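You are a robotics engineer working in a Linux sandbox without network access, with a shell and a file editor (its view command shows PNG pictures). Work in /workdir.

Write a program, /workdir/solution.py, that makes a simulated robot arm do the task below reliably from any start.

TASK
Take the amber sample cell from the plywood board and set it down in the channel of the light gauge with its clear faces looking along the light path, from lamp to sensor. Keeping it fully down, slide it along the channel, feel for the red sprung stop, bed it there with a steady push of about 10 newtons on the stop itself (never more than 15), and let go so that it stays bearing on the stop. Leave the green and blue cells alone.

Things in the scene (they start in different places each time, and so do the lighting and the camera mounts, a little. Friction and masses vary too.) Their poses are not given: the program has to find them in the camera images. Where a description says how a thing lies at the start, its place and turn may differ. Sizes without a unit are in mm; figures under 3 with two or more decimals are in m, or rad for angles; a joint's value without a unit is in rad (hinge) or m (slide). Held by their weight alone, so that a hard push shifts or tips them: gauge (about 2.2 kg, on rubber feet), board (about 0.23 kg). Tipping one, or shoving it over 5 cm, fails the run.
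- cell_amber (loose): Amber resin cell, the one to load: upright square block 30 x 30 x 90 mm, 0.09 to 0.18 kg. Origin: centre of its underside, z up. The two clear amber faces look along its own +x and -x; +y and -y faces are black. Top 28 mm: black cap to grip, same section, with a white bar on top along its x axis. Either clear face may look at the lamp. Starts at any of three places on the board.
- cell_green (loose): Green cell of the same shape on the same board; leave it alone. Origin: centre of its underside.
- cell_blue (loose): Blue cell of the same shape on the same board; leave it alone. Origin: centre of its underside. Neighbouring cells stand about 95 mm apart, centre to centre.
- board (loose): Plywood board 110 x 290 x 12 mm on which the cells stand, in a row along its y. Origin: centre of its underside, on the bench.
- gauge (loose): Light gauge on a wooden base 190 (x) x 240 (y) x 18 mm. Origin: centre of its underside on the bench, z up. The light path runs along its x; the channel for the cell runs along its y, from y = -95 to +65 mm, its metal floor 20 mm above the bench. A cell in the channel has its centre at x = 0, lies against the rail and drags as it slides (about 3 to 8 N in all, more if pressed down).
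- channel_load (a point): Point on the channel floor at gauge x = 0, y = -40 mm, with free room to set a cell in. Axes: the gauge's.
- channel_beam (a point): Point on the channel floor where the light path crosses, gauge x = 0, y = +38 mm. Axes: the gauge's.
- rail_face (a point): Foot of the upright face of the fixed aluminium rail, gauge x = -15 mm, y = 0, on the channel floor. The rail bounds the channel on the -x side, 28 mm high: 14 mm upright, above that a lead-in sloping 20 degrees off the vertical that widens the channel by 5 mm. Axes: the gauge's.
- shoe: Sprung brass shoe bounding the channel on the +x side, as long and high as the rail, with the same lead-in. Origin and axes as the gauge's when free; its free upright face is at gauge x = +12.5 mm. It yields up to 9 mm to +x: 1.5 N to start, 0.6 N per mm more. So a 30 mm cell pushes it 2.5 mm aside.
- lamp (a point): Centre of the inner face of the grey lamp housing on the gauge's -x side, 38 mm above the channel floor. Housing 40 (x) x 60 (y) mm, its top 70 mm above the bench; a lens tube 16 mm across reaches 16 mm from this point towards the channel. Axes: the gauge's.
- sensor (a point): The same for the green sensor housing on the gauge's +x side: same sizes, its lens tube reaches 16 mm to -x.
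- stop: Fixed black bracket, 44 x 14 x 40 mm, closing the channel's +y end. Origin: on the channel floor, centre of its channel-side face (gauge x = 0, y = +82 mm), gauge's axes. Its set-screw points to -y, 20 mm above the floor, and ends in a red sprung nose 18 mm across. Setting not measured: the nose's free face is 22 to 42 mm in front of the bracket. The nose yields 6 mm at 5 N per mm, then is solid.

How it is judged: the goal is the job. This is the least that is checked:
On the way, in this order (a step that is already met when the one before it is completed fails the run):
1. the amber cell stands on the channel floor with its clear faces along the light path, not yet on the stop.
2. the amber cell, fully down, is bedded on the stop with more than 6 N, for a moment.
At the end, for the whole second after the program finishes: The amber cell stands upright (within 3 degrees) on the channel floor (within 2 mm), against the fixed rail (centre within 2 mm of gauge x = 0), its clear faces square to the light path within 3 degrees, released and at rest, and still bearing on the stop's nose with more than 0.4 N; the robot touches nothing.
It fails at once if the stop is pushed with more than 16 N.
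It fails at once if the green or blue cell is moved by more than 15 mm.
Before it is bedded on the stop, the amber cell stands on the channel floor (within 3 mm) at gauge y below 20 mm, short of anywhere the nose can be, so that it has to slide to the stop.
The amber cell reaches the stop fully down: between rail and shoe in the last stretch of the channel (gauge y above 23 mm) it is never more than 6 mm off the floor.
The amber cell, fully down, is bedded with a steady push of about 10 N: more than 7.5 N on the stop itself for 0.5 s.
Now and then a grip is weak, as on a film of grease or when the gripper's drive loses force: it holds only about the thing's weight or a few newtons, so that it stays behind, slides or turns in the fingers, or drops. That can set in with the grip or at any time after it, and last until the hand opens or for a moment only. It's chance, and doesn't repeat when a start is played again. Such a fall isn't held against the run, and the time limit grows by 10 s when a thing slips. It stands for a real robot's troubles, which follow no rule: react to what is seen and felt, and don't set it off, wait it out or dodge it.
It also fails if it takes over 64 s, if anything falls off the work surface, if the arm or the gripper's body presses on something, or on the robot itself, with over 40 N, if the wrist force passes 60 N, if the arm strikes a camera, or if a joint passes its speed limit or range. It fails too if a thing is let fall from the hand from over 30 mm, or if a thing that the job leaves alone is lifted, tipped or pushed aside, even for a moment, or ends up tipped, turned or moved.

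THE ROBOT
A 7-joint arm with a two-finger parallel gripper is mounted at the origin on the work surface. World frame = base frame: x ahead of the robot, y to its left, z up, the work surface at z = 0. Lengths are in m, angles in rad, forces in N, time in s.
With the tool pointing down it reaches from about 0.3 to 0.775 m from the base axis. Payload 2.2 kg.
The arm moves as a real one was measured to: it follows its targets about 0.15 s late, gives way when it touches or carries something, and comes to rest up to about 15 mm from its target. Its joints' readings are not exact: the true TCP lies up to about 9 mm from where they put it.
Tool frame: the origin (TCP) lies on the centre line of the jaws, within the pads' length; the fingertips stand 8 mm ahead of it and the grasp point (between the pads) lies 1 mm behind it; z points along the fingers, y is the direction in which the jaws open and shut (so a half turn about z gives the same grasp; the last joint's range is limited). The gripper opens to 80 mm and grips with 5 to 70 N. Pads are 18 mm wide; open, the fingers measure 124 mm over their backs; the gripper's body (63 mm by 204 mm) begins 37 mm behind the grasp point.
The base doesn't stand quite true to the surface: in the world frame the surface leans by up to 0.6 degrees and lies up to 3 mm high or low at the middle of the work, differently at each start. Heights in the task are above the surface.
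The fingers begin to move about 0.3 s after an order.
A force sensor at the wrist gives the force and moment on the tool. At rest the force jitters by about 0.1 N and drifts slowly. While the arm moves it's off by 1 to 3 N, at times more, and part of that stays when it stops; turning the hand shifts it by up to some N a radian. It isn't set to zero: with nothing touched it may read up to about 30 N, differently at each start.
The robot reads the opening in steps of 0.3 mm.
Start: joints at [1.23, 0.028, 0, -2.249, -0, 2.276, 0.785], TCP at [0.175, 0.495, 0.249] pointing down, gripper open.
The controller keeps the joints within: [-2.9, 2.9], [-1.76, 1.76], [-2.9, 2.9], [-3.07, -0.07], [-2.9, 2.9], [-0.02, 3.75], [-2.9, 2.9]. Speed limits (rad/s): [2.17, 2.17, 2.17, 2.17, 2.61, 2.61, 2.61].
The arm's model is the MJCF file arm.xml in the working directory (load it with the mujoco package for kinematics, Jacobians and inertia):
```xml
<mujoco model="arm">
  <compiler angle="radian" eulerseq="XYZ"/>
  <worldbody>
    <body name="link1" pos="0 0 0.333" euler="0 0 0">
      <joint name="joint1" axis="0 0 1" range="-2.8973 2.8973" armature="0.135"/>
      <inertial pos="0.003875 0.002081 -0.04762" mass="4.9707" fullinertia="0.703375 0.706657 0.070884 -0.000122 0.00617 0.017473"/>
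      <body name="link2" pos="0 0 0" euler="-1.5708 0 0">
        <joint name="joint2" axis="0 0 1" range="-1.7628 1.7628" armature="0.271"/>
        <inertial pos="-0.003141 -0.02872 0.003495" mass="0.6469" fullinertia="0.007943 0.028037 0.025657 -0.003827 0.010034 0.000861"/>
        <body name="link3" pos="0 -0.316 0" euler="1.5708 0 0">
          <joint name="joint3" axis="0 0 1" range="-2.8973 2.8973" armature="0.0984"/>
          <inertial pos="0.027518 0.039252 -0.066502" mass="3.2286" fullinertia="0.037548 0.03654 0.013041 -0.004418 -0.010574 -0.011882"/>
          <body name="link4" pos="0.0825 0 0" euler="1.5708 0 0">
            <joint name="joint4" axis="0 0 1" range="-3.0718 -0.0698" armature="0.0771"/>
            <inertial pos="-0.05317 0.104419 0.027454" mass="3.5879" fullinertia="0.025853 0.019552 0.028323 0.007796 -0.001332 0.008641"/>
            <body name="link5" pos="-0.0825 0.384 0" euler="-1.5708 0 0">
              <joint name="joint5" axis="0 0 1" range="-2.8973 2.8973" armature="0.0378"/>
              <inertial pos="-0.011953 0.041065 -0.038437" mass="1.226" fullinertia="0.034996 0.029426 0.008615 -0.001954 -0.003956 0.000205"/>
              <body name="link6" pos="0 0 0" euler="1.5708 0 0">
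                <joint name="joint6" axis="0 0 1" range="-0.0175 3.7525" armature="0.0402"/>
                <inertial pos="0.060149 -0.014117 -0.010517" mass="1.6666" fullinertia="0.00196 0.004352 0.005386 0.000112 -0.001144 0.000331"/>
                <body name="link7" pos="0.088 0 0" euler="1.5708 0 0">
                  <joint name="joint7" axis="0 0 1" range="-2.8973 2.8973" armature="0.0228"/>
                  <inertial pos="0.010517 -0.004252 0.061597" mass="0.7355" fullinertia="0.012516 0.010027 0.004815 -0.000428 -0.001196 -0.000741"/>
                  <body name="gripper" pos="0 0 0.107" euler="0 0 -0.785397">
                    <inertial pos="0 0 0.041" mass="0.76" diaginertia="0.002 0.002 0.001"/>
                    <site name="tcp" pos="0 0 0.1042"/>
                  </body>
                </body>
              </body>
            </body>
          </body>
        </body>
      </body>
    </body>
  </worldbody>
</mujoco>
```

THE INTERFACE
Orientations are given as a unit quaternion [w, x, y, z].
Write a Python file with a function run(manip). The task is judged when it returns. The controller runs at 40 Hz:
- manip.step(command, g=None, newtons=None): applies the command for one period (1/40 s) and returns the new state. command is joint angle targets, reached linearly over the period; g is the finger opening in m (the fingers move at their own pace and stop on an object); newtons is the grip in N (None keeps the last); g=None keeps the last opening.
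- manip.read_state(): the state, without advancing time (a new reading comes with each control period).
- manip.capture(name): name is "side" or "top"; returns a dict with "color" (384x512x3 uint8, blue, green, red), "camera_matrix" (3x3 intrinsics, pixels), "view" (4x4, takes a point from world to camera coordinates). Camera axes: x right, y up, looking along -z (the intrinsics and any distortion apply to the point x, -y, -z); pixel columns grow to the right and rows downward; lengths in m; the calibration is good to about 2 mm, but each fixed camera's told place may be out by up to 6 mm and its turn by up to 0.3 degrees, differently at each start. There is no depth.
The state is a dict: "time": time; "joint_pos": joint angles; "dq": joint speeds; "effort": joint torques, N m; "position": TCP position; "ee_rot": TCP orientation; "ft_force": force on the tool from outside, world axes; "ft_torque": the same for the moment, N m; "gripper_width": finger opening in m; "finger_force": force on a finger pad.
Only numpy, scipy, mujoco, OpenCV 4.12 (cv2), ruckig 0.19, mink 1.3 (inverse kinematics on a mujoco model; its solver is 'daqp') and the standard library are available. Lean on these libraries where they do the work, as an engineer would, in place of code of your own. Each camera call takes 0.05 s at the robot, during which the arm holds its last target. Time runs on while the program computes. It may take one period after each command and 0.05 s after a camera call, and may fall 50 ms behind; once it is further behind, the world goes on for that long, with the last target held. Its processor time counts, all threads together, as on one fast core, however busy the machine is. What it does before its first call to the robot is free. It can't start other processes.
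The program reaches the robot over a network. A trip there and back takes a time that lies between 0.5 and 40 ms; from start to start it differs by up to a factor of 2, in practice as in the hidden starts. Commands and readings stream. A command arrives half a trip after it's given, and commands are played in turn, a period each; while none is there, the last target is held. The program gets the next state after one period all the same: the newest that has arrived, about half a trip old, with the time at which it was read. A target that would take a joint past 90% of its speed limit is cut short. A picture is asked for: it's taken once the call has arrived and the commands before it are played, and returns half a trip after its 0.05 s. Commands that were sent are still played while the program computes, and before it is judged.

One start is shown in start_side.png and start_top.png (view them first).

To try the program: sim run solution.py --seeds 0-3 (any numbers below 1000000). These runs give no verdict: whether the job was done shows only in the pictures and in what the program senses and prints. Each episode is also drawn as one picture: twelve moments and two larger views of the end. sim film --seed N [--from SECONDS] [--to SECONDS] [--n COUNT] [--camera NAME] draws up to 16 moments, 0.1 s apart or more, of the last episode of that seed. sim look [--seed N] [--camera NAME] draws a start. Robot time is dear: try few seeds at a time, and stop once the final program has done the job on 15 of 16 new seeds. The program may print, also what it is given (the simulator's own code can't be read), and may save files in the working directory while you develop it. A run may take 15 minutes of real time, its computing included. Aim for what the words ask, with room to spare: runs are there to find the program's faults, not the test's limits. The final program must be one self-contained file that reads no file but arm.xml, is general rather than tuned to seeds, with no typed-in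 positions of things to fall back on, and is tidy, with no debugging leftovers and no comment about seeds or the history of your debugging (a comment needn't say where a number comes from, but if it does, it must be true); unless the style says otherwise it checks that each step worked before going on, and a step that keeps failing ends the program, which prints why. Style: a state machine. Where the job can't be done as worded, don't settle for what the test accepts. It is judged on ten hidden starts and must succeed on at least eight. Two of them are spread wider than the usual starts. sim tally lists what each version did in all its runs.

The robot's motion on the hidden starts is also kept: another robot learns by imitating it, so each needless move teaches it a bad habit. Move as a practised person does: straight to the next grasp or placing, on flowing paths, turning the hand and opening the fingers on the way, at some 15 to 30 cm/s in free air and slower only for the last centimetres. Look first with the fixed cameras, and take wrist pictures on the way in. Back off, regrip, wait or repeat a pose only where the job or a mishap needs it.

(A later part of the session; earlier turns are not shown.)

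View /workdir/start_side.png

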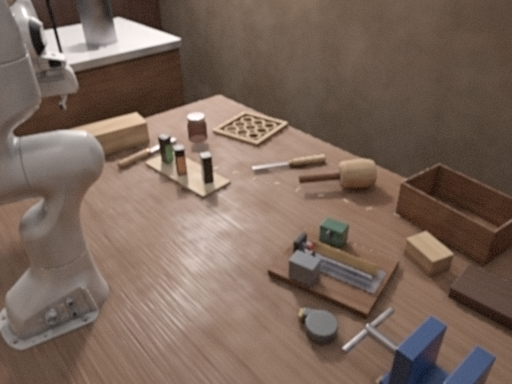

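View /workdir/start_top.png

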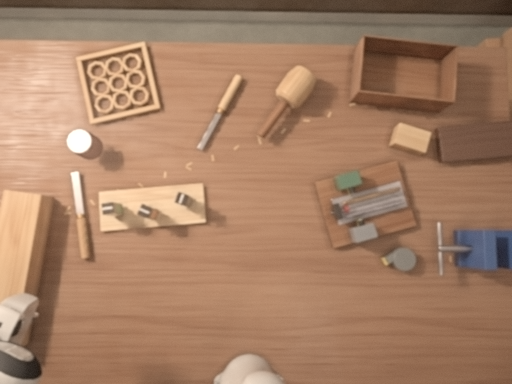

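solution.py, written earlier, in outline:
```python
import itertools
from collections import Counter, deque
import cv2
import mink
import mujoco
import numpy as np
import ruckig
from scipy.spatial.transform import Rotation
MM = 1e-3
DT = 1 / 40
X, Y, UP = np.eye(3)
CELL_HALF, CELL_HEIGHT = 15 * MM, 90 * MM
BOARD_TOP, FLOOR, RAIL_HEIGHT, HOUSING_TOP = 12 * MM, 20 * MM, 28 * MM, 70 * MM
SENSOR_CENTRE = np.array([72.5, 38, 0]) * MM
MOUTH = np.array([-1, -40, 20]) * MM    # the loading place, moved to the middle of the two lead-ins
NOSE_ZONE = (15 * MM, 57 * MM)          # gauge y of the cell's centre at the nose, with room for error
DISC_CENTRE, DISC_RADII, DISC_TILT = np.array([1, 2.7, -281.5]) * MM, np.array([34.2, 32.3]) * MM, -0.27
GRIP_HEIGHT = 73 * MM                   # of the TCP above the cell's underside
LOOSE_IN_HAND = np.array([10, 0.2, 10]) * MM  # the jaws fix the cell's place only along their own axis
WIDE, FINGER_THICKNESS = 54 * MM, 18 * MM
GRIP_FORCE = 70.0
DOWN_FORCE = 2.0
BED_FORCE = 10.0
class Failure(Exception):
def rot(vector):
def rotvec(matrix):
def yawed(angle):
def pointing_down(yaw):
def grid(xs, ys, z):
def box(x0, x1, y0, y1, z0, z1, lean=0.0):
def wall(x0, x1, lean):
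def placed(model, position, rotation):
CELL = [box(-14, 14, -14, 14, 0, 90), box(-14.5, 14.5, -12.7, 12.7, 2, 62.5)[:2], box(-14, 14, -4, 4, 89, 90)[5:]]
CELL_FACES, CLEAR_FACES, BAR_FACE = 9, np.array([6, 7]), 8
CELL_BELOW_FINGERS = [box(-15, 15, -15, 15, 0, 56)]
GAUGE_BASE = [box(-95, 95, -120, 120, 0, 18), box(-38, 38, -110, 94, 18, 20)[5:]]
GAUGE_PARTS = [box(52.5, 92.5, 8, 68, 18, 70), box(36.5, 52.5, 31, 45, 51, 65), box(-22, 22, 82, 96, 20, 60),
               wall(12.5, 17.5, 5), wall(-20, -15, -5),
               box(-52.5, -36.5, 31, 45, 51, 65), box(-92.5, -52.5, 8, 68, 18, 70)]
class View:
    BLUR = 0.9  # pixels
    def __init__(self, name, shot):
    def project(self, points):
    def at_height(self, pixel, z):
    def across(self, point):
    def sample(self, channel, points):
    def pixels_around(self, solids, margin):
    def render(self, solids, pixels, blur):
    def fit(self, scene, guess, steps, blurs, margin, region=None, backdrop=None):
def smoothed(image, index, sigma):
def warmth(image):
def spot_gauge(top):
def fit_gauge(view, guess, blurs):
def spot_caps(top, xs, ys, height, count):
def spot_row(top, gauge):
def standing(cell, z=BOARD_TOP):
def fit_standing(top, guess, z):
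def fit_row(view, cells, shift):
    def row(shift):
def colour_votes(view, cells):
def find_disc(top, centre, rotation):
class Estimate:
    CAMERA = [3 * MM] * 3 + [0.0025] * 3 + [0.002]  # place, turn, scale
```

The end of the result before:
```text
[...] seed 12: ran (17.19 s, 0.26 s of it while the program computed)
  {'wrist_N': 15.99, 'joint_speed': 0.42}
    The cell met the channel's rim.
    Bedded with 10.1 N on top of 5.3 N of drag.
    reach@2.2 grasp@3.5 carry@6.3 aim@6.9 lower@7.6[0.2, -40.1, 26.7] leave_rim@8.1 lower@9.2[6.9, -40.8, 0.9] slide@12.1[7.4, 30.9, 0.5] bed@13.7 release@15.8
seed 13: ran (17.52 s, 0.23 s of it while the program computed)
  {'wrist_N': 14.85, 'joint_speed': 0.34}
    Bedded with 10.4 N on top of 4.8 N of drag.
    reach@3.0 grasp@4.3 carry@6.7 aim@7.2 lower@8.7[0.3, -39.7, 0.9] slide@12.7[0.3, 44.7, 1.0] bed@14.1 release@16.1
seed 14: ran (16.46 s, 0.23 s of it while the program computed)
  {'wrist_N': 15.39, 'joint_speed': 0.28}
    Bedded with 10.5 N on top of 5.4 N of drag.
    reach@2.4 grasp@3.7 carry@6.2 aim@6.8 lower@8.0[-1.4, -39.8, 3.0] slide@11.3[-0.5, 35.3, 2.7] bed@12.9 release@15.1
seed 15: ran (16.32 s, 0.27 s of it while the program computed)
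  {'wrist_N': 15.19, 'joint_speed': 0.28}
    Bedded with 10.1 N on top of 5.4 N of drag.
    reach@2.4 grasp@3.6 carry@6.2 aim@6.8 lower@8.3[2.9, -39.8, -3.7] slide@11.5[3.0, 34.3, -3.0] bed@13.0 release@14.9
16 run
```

```bash
cd /workdir; sed -i 's/CELL_BODY/CELL_BELOW_FINGERS/; s/j.first\[.side.\]/j.first_side/; s/R)\[0\]))/R)[1]))/; s/^r+=r2;/cv2.imwrite("\/tmp\/z2.png",np.vstack([np.hstack(r2[i:i+4]) for i in range(0,len(r2)-3,4)]));/' dev/replay.py; sed -i "s/^    print()/    print(' m %.2f'%m0,e['joints']*1e3)/; s/;t2=truth()/;t2=truth();m0=m/" dev/replay.py; OMP_NUM_THREADS=1 python3 dev/replay.py $(seq 0 15)
```

View /tmp/z.png

```text
0 yaw   36 [ 4.1 -1.1] [ 3.5 -1.3] [ 2.2 -0.3] shift [ 3.7 -1.1] final [4.1 2.2] m 0.27 [-0.6  0.9  0.6 -1.3  1.6 -0.6  0.0]
1 yaw  -46 [-2.9  0.9] [-2.0  0.3] [-0.9  1.7] shift [ 2.7 -1.7] final [ 0.7 -1.0] m 0.82 [ 0.9  2.8  2.7 -6.4  4.0 -6.6 -0.0]
2 yaw   40 [ 3.0 -2.8] [ 3.0 -2.8] [ 1.6 -0.5] shift [5.8 6.0] final [3.6 2.1] m 0.52 [ 0.7  1.5  2.7 -0.5  2.4 -0.7  0.0]
3 yaw  -30 [-1.7 -2.2] [-0.2 -2.5] [0.1 1.2] shift [5.8 1.3] final [ 1.5 -0.9] m 0.95 [ 0.5  2.0  3.0 -4.0  3.4 -4.0  0.0]
4 yaw   84 [5.0 1.9] [2.4 1.4] [0.9 1.6] shift [ 6.4 -1.7] final [3.6 1.9] m 0.54 [-0.8  1.9  0.2 -2.1  1.5 -0.8  0.0]
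5 yaw   77 [ 6.0 -3.5] [ 4.8 -3.6] [1.4 0.5] shift [7.7 4.1] final [-0.2 -1.3] m 0.70 [-0.5  3.5  1.7 -3.3  3.3 -0.7  0.0]
6 yaw   13 [ 0.4 -1.2] [ 1.6 -1.4] [1.1 0.5] shift [5.1 6.4] final [4.1 1.9] m 0.51 [ 2.4 -0.4  3.7 -2.1  3.3 -0.7 -0.0]
7 yaw  -20 [-1.6 -1.6] [-1.6 -1.8] [-0.3  1.0] shift [9.2 2.9] final [2.7 1.1] m 0.65 [ 2.0  1.1  4.1 -3.3  3.5 -0.8 -0.0]
8 yaw  -23 [-0.6  0.5] [0.3 0.4] [-0.1  2.1] shift [ 2.1 -2.2] final [ 2.4 -0.6] m 0.90 [-0.5  2.0  0.2 -3.8  2.1 -4.0  0.0]
9 yaw  -17 [-1.5  1.3] [-1.2  1.1] [-1.1  1.4] shift [ 9.5 -4.3] final [2.8 0.5] m 0.93 [ 0.6  1.5  1.9 -3.2  2.2 -3.0 -0.0]
10 yaw  -30 [ 0.6 -0.9] [-0.4 -1.3] [-0.4  2.0] shift [9.5 5.3] final [3.3 0.9] m 0.39 [-0.6  2.4  1.7 -4.2  2.9 -1.6 -0.0]
11 yaw   42 [1.9 0.3] [2.4 0.4] [1.6 0.8] shift [1.5 1.8] final [3.2 2.5] m 0.63 [ 1.5  0.8  1.9 -1.6  0.7 -0.2  0.0]
12 yaw  105 [9.0 0.5] [6.3 0.1] [4.3 1.8] shift [10.5 -0.8] final [-0.5  0.5] m 0.84 [ 0.7  2.4  2.0 -3.9  1.5 -1.2  0.0]
13 yaw  -19 [ 0.3 -0.7] [-0.0 -0.9] [0.2 1.0] shift [ 5.6 -0.9] final [2.8 0.1] m 0.65 [ 0.9  0.6  2.8 -1.9  2.6 -1.5 -0.0]
14 yaw   54 [-1.2  2.7] [-0.4  2.7] [-1.4  3.2] shift [ 3.0 -3.2] final [3.6 2.2] m 0.89 [ 2.6 -0.1  3.8 -2.1  1.9 -1.7  0.0]
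15 yaw   52 [ 5.0 -5.0] [ 4.2 -5.4] [ 2.6 -3.5] shift [ 3.5 -2.6] final [ 0.7 -1.6] m 0.69 [ 0.9  0.4  2.2 -1.9  2.6 -0.4  0.0]
```

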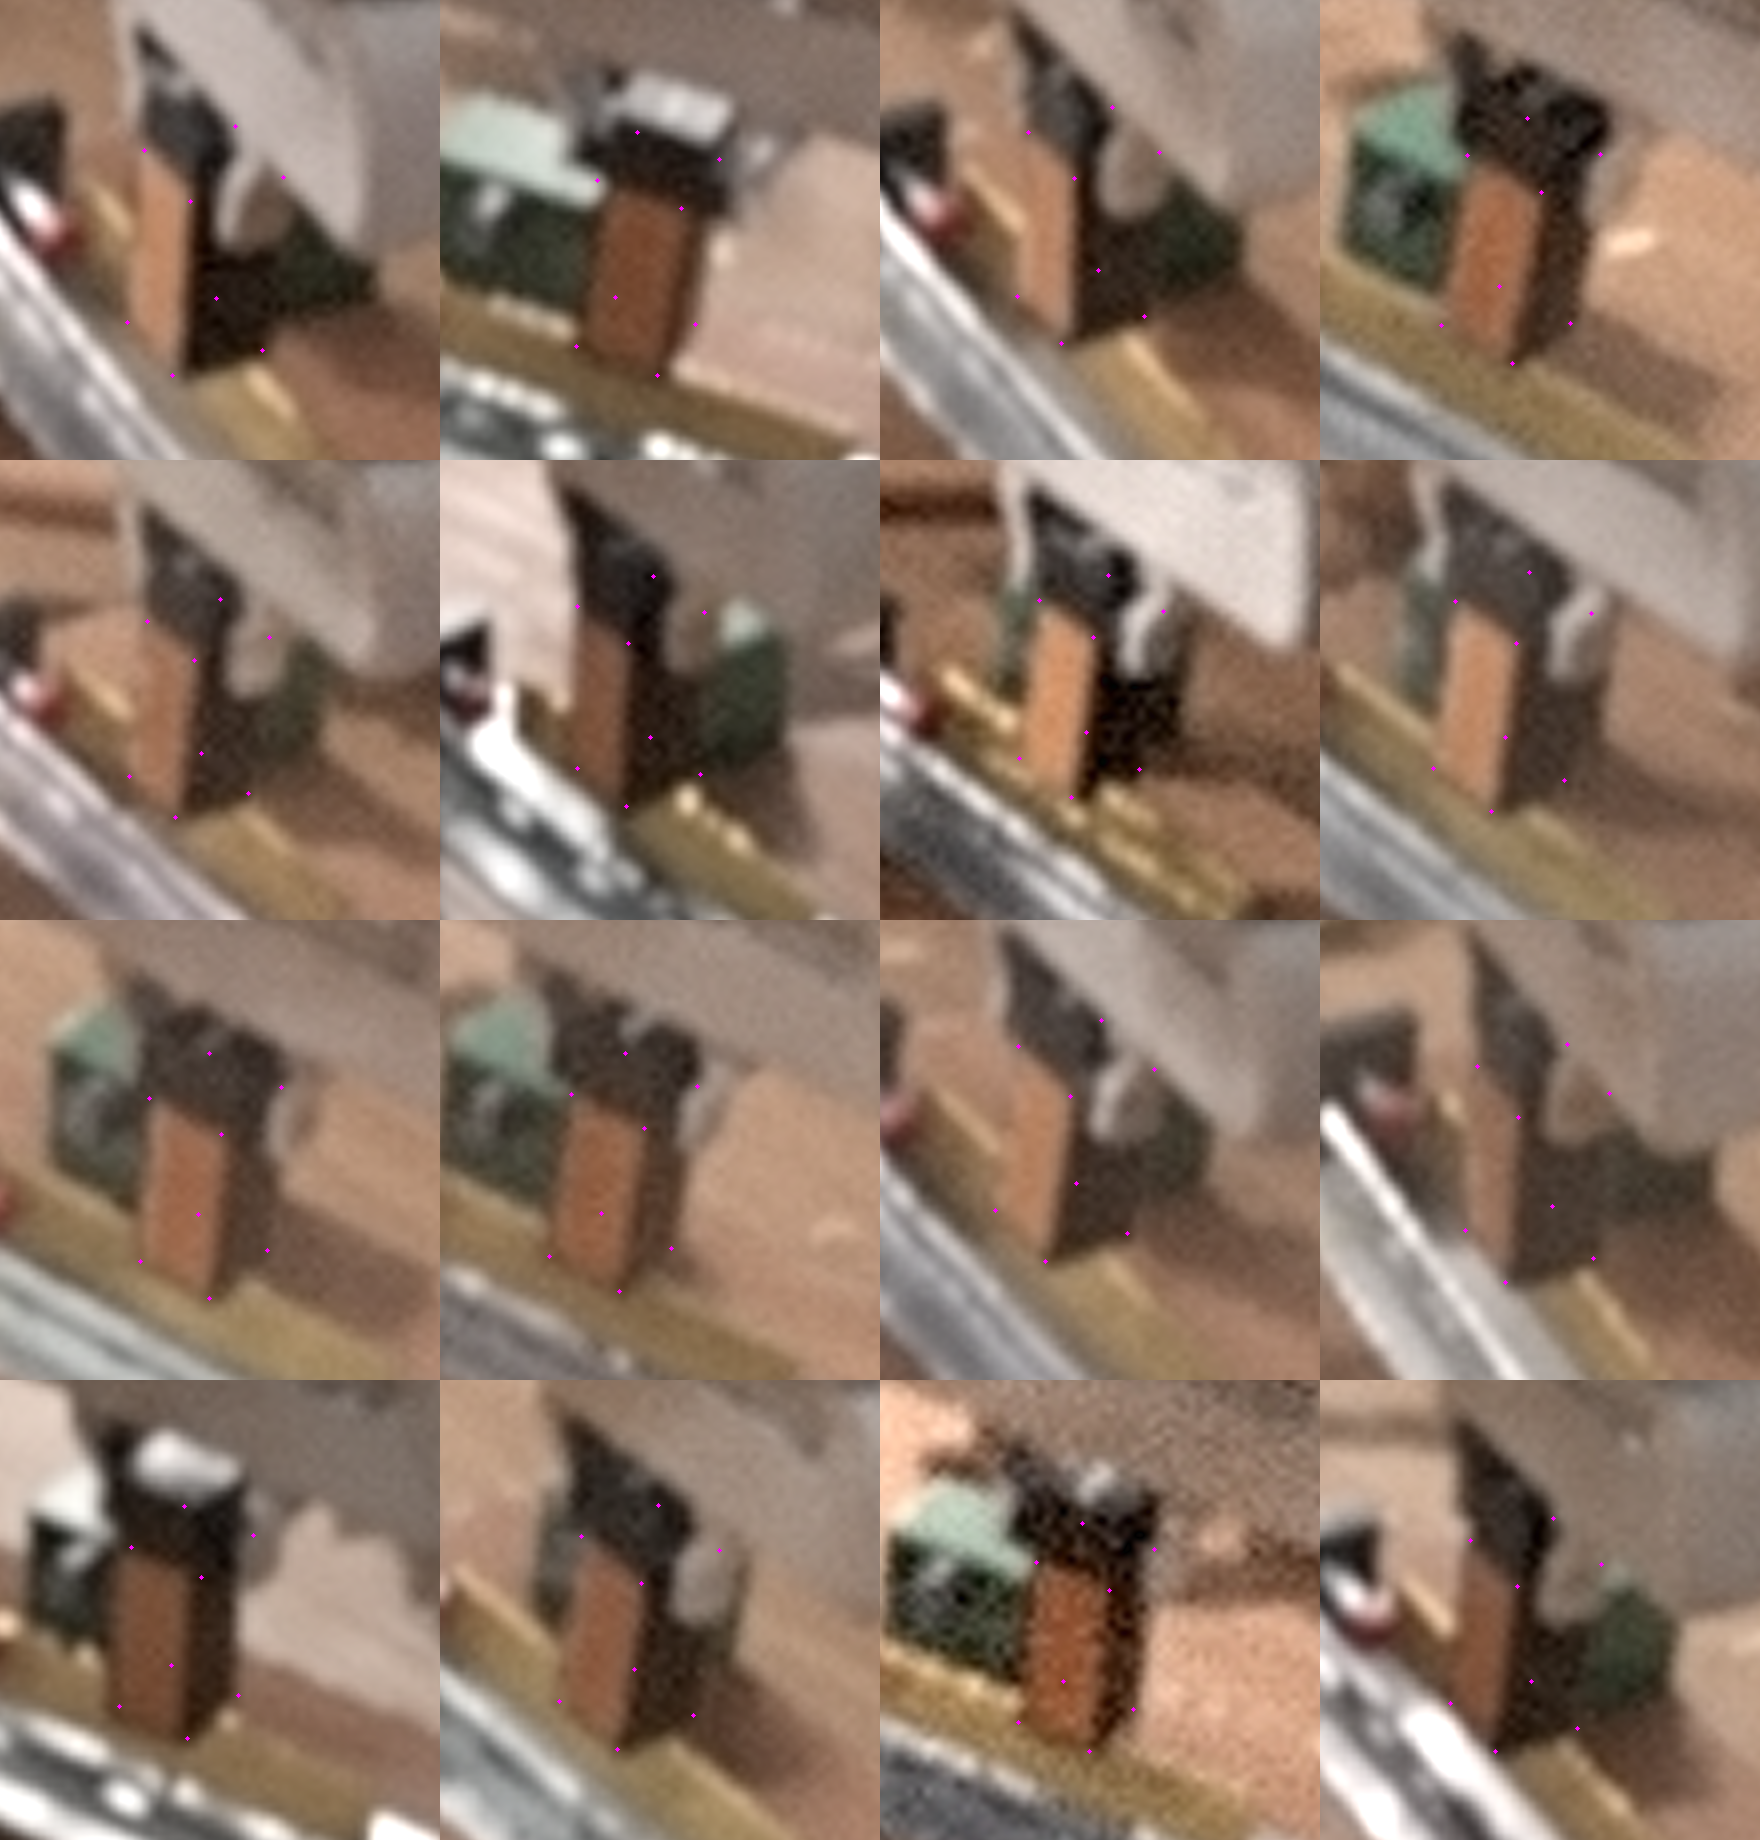

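```bash
cd /workdir; cat > dev/bundle.py <<'E'
import sys,pickle,copy;sys.path[:0]=['dev','.']
import solution as so
from solution import *
from scipy.optimize import least_squares
np.set_printoptions(precision=1,suppress=True,linewidth=200,floatmode='fixed')
class F:
    def __init__(s,S):s.S=list(S);s.s=S[0][2]
    def read_state(s):return s.s
    def capture(s,n):a=s.S.pop(0);assert a[0]==n;s.s=a[2];return a[1]
INN=[];PIX=[]
def observe(self,miss,noise):
    mean,base,c=self.mean,miss(),[]
    for d in 1e-5*np.eye(len(mean)):self.mean=mean+d;c.append((miss()-base)/1e-5)
    H=np.transpose(c);X_=self.covariance@H.T;S=H@X_+noise**2*np.eye(len(base));K=X_@np.linalg.inv(S);INN.append((base,np.linalg.solve(np.linalg.cholesky(S),base)))
    self.mean,self.covariance=mean-K@base,self.covariance-K@X_.T
Estimate.observe=observe;_s=Estimate.sight
def sight(self,v,p,px):PIX.append((v,px));_s(self,v,p,px)
Estimate.sight=sight
runs=[]
for sd in sys.argv[1:]:
    L,S,E=pickle.load(open(f'data/r{sd}.pkl','rb'));PIX.clear();j=Job(F(S));j.survey();e=j.estimate;a=j.arm;j.sight_wrist();j.sight_wrist()
    side=a.look('side');foot,R=j.tool_point(.073*UP),a.actual()[1]@pointing_down(0);ac=side.across(foot)
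    sh,m=side.fit(lambda p: placed(CELL, foot + ac @ p, R), [.005, 0], [MM, MM], [2]*4+[1]*6+[0]*8, 4,placed(CELL_BELOW_FINGERS, foot+ac[:,0]*.005, R), j.first_side.image)
    runs.append((j,list(PIX)+[(side,side.project(foot+ac@sh))],S,[l for l in L if l['tag']=='grasp'][-1],[l for l in L if l['tag']=='slide'][20]))
def res(x,full=False):
    out=[]
    for j,P,S,g,ch in runs:
        INN.clear();a=j.arm;o=j.estimate;e=j.estimate=Estimate(o.middle);e.mean[e.parts['joints']][:6]=x[3:9]*MM
        for k,(n,h) in enumerate((('gauge',.035),('cell',.08))):
            e.restart(n,P[2*k][0].at_height(P[2*k][1],h)[:2])
            for v,px in P[2*k:2*k+2]:_s(e,v,lambda:e.place(n)+h*UP,px)
        def disc():
            q=a.state['joint_pos']+e['joints'];p,R=a.pose([*q[:6],np.pi/4]);return p+R@(DISC_CENTRE+x[:3]*MM)
        a.state=S[2][2];_s(e,P[4][0],disc,P[4][1]);a.state=g;H=a.actual()[1];e.restart('foot',.073*UP,LOOSE_IN_HAND)
        e.observe(lambda: ((j.tool_point(e["foot"]) - e.place("cell") - BOARD_TOP * UP) @ H)[::2], 0.7 * MM)
        a.state=S[3][2];_s(e,P[5][0],disc,P[5][1]);a.state=S[4][2];_s(e,P[6][0],lambda:j.tool_point(e['foot']),P[6][1]);a.state=ch;e.observe(lambda:j.foot()[::2]*1e3,.3)
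        out.append(np.array(INN))
    out=np.array(out)
    return out if full else out[:,:,1].ravel()
r0=res(np.zeros(9));J=np.array([res(d)-r0 for d in np.eye(9)]).T
for name,pr in(('none',[1e-3]*9),('disc y',[1e-3,30]+[1e-3]*7),('disc',[30]*3+[1e-3]*6),('joints',[1e-3]*3+[10]*6),('both',[2]*3+[8]*6)):
    x=-np.linalg.solve(J.T@J+np.diag(1/np.square(pr)),J.T@r0);o=res(x,True)
    print(name,x,'chi2 %.0f'%(o[:,:,1]**2).sum(),'final mean',o[:,-1,0].mean(0),'std',o[:,-1,0].std(0));print('  ',o[:,-1,0,0]);print('   mean',o[:,:,1].mean(0).ravel(),'\n   std ',o[:,:,1].std(0).ravel())
E
OMP_NUM_THREADS=1 python3 dev/bundle.py $(seq 0 15)
```

```text
none [ 0.0  0.0 -0.0  0.0  0.0  0.0 -0.0  0.0 -0.0] chi2 267 final mean [0.6 0.9] std [1.2 1.5]
   [ 2.3 -0.8  1.6  0.1  1.0  1.4  1.1 -0.3 -0.2 -1.1 -0.2  1.6  1.7  0.2 -1.4  2.5]
   mean [-0.0  0.0  0.1 -0.3 -0.0 -0.0  0.5  0.1  0.3 -0.6  0.0  0.0  0.6 -0.2  1.8  1.7  0.5  1.0] 
   std  [0.0 0.0 0.9 0.8 0.1 0.1 0.9 0.9 0.5 0.7 0.0 0.0 0.4 0.6 1.0 0.9 1.0 0.9]
disc y [ 0.0  1.8 -0.0  0.0  0.0  0.0 -0.0  0.0 -0.0] chi2 242 final mean [1.4 0.3] std [1.0 1.5]
   [ 2.7  0.7  1.9  1.8  1.1  1.8  1.9  0.9  1.3 -0.2  1.0  1.7  2.1  1.2 -1.0  2.9]
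   mean [-0.0  0.0  0.1 -0.3 -0.0 -0.0  0.5  0.1  0.7 -0.8  0.0  0.0  0.7  0.1  1.4  1.1  1.1  0.8] 
   std  [0.0 0.0 0.9 0.8 0.1 0.1 0.9 0.9 0.5 0.7 0.1 0.0 0.4 0.7 1.1 0.9 0.8 1.0]
disc [ 1.1  1.8  1.2  0.0  0.0  0.0 -0.0  0.0 -0.0] chi2 240 final mean [1.2 0.4] std [0.9 1.5]
   [ 2.6  0.6  1.8  1.7  0.8  1.5  2.0  0.8  1.3 -0.2  0.8  1.6  1.7  1.2 -1.1  2.8]
   mean [-0.0  0.0  0.1 -0.3 -0.0 -0.0  0.5  0.1  0.7 -1.0 -0.0  0.0  0.7  0.0  1.3  1.2  1.0  0.8] 
   std  [0.0 0.0 0.9 0.8 0.1 0.1 0.9 0.9 0.5 0.7 0.2 0.0 0.4 0.6 1.1 0.9 0.8 1.0]
joints [ -0.0  -0.0  -0.0   1.4   1.8   2.4  -5.0   7.4 -15.5] chi2 164 final mean [1.2 0.1] std [0.9 1.5]
   [ 2.8 -0.1  1.7  1.3  0.3  1.2  2.3  0.8  0.8 -0.1  0.4  1.5  1.6  1.2 -0.1  3.0]
   mean [-0.0  0.0  0.1 -0.3 -0.0 -0.0  0.5  0.1  0.2 -0.3 -0.5  0.4 -0.2 -0.4  0.2  0.8  0.9  0.6] 
   std  [0.0 0.0 0.9 0.8 0.1 0.1 0.9 0.9 0.4 0.7 0.2 0.0 0.4 0.6 0.7 0.9 0.8 0.9]
both [ -0.1  -0.9  -1.6   0.3   3.1   2.8  -5.9  10.8 -12.8] chi2 161 final mean [1.2 0.0] std [0.9 1.5]
   [ 2.8 -0.1  1.7  1.2  0.5  1.2  2.3  0.8  0.6 -0.2  0.4  1.5  1.6  1.2  0.1  3.0]
   mean [-0.0  0.0  0.1 -0.3 -0.0 -0.0  0.5  0.1  0.2 -0.2 -0.5  0.5 -0.1 -0.4  0.2  0.8  0.9  0.5] 
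   std  [0.0 0.0 0.9 0.8 0.1 0.1 0.9 0.9 0.5 0.7 0.2 0.0 0.4 0.6 0.7 0.9 0.8 0.9]
```

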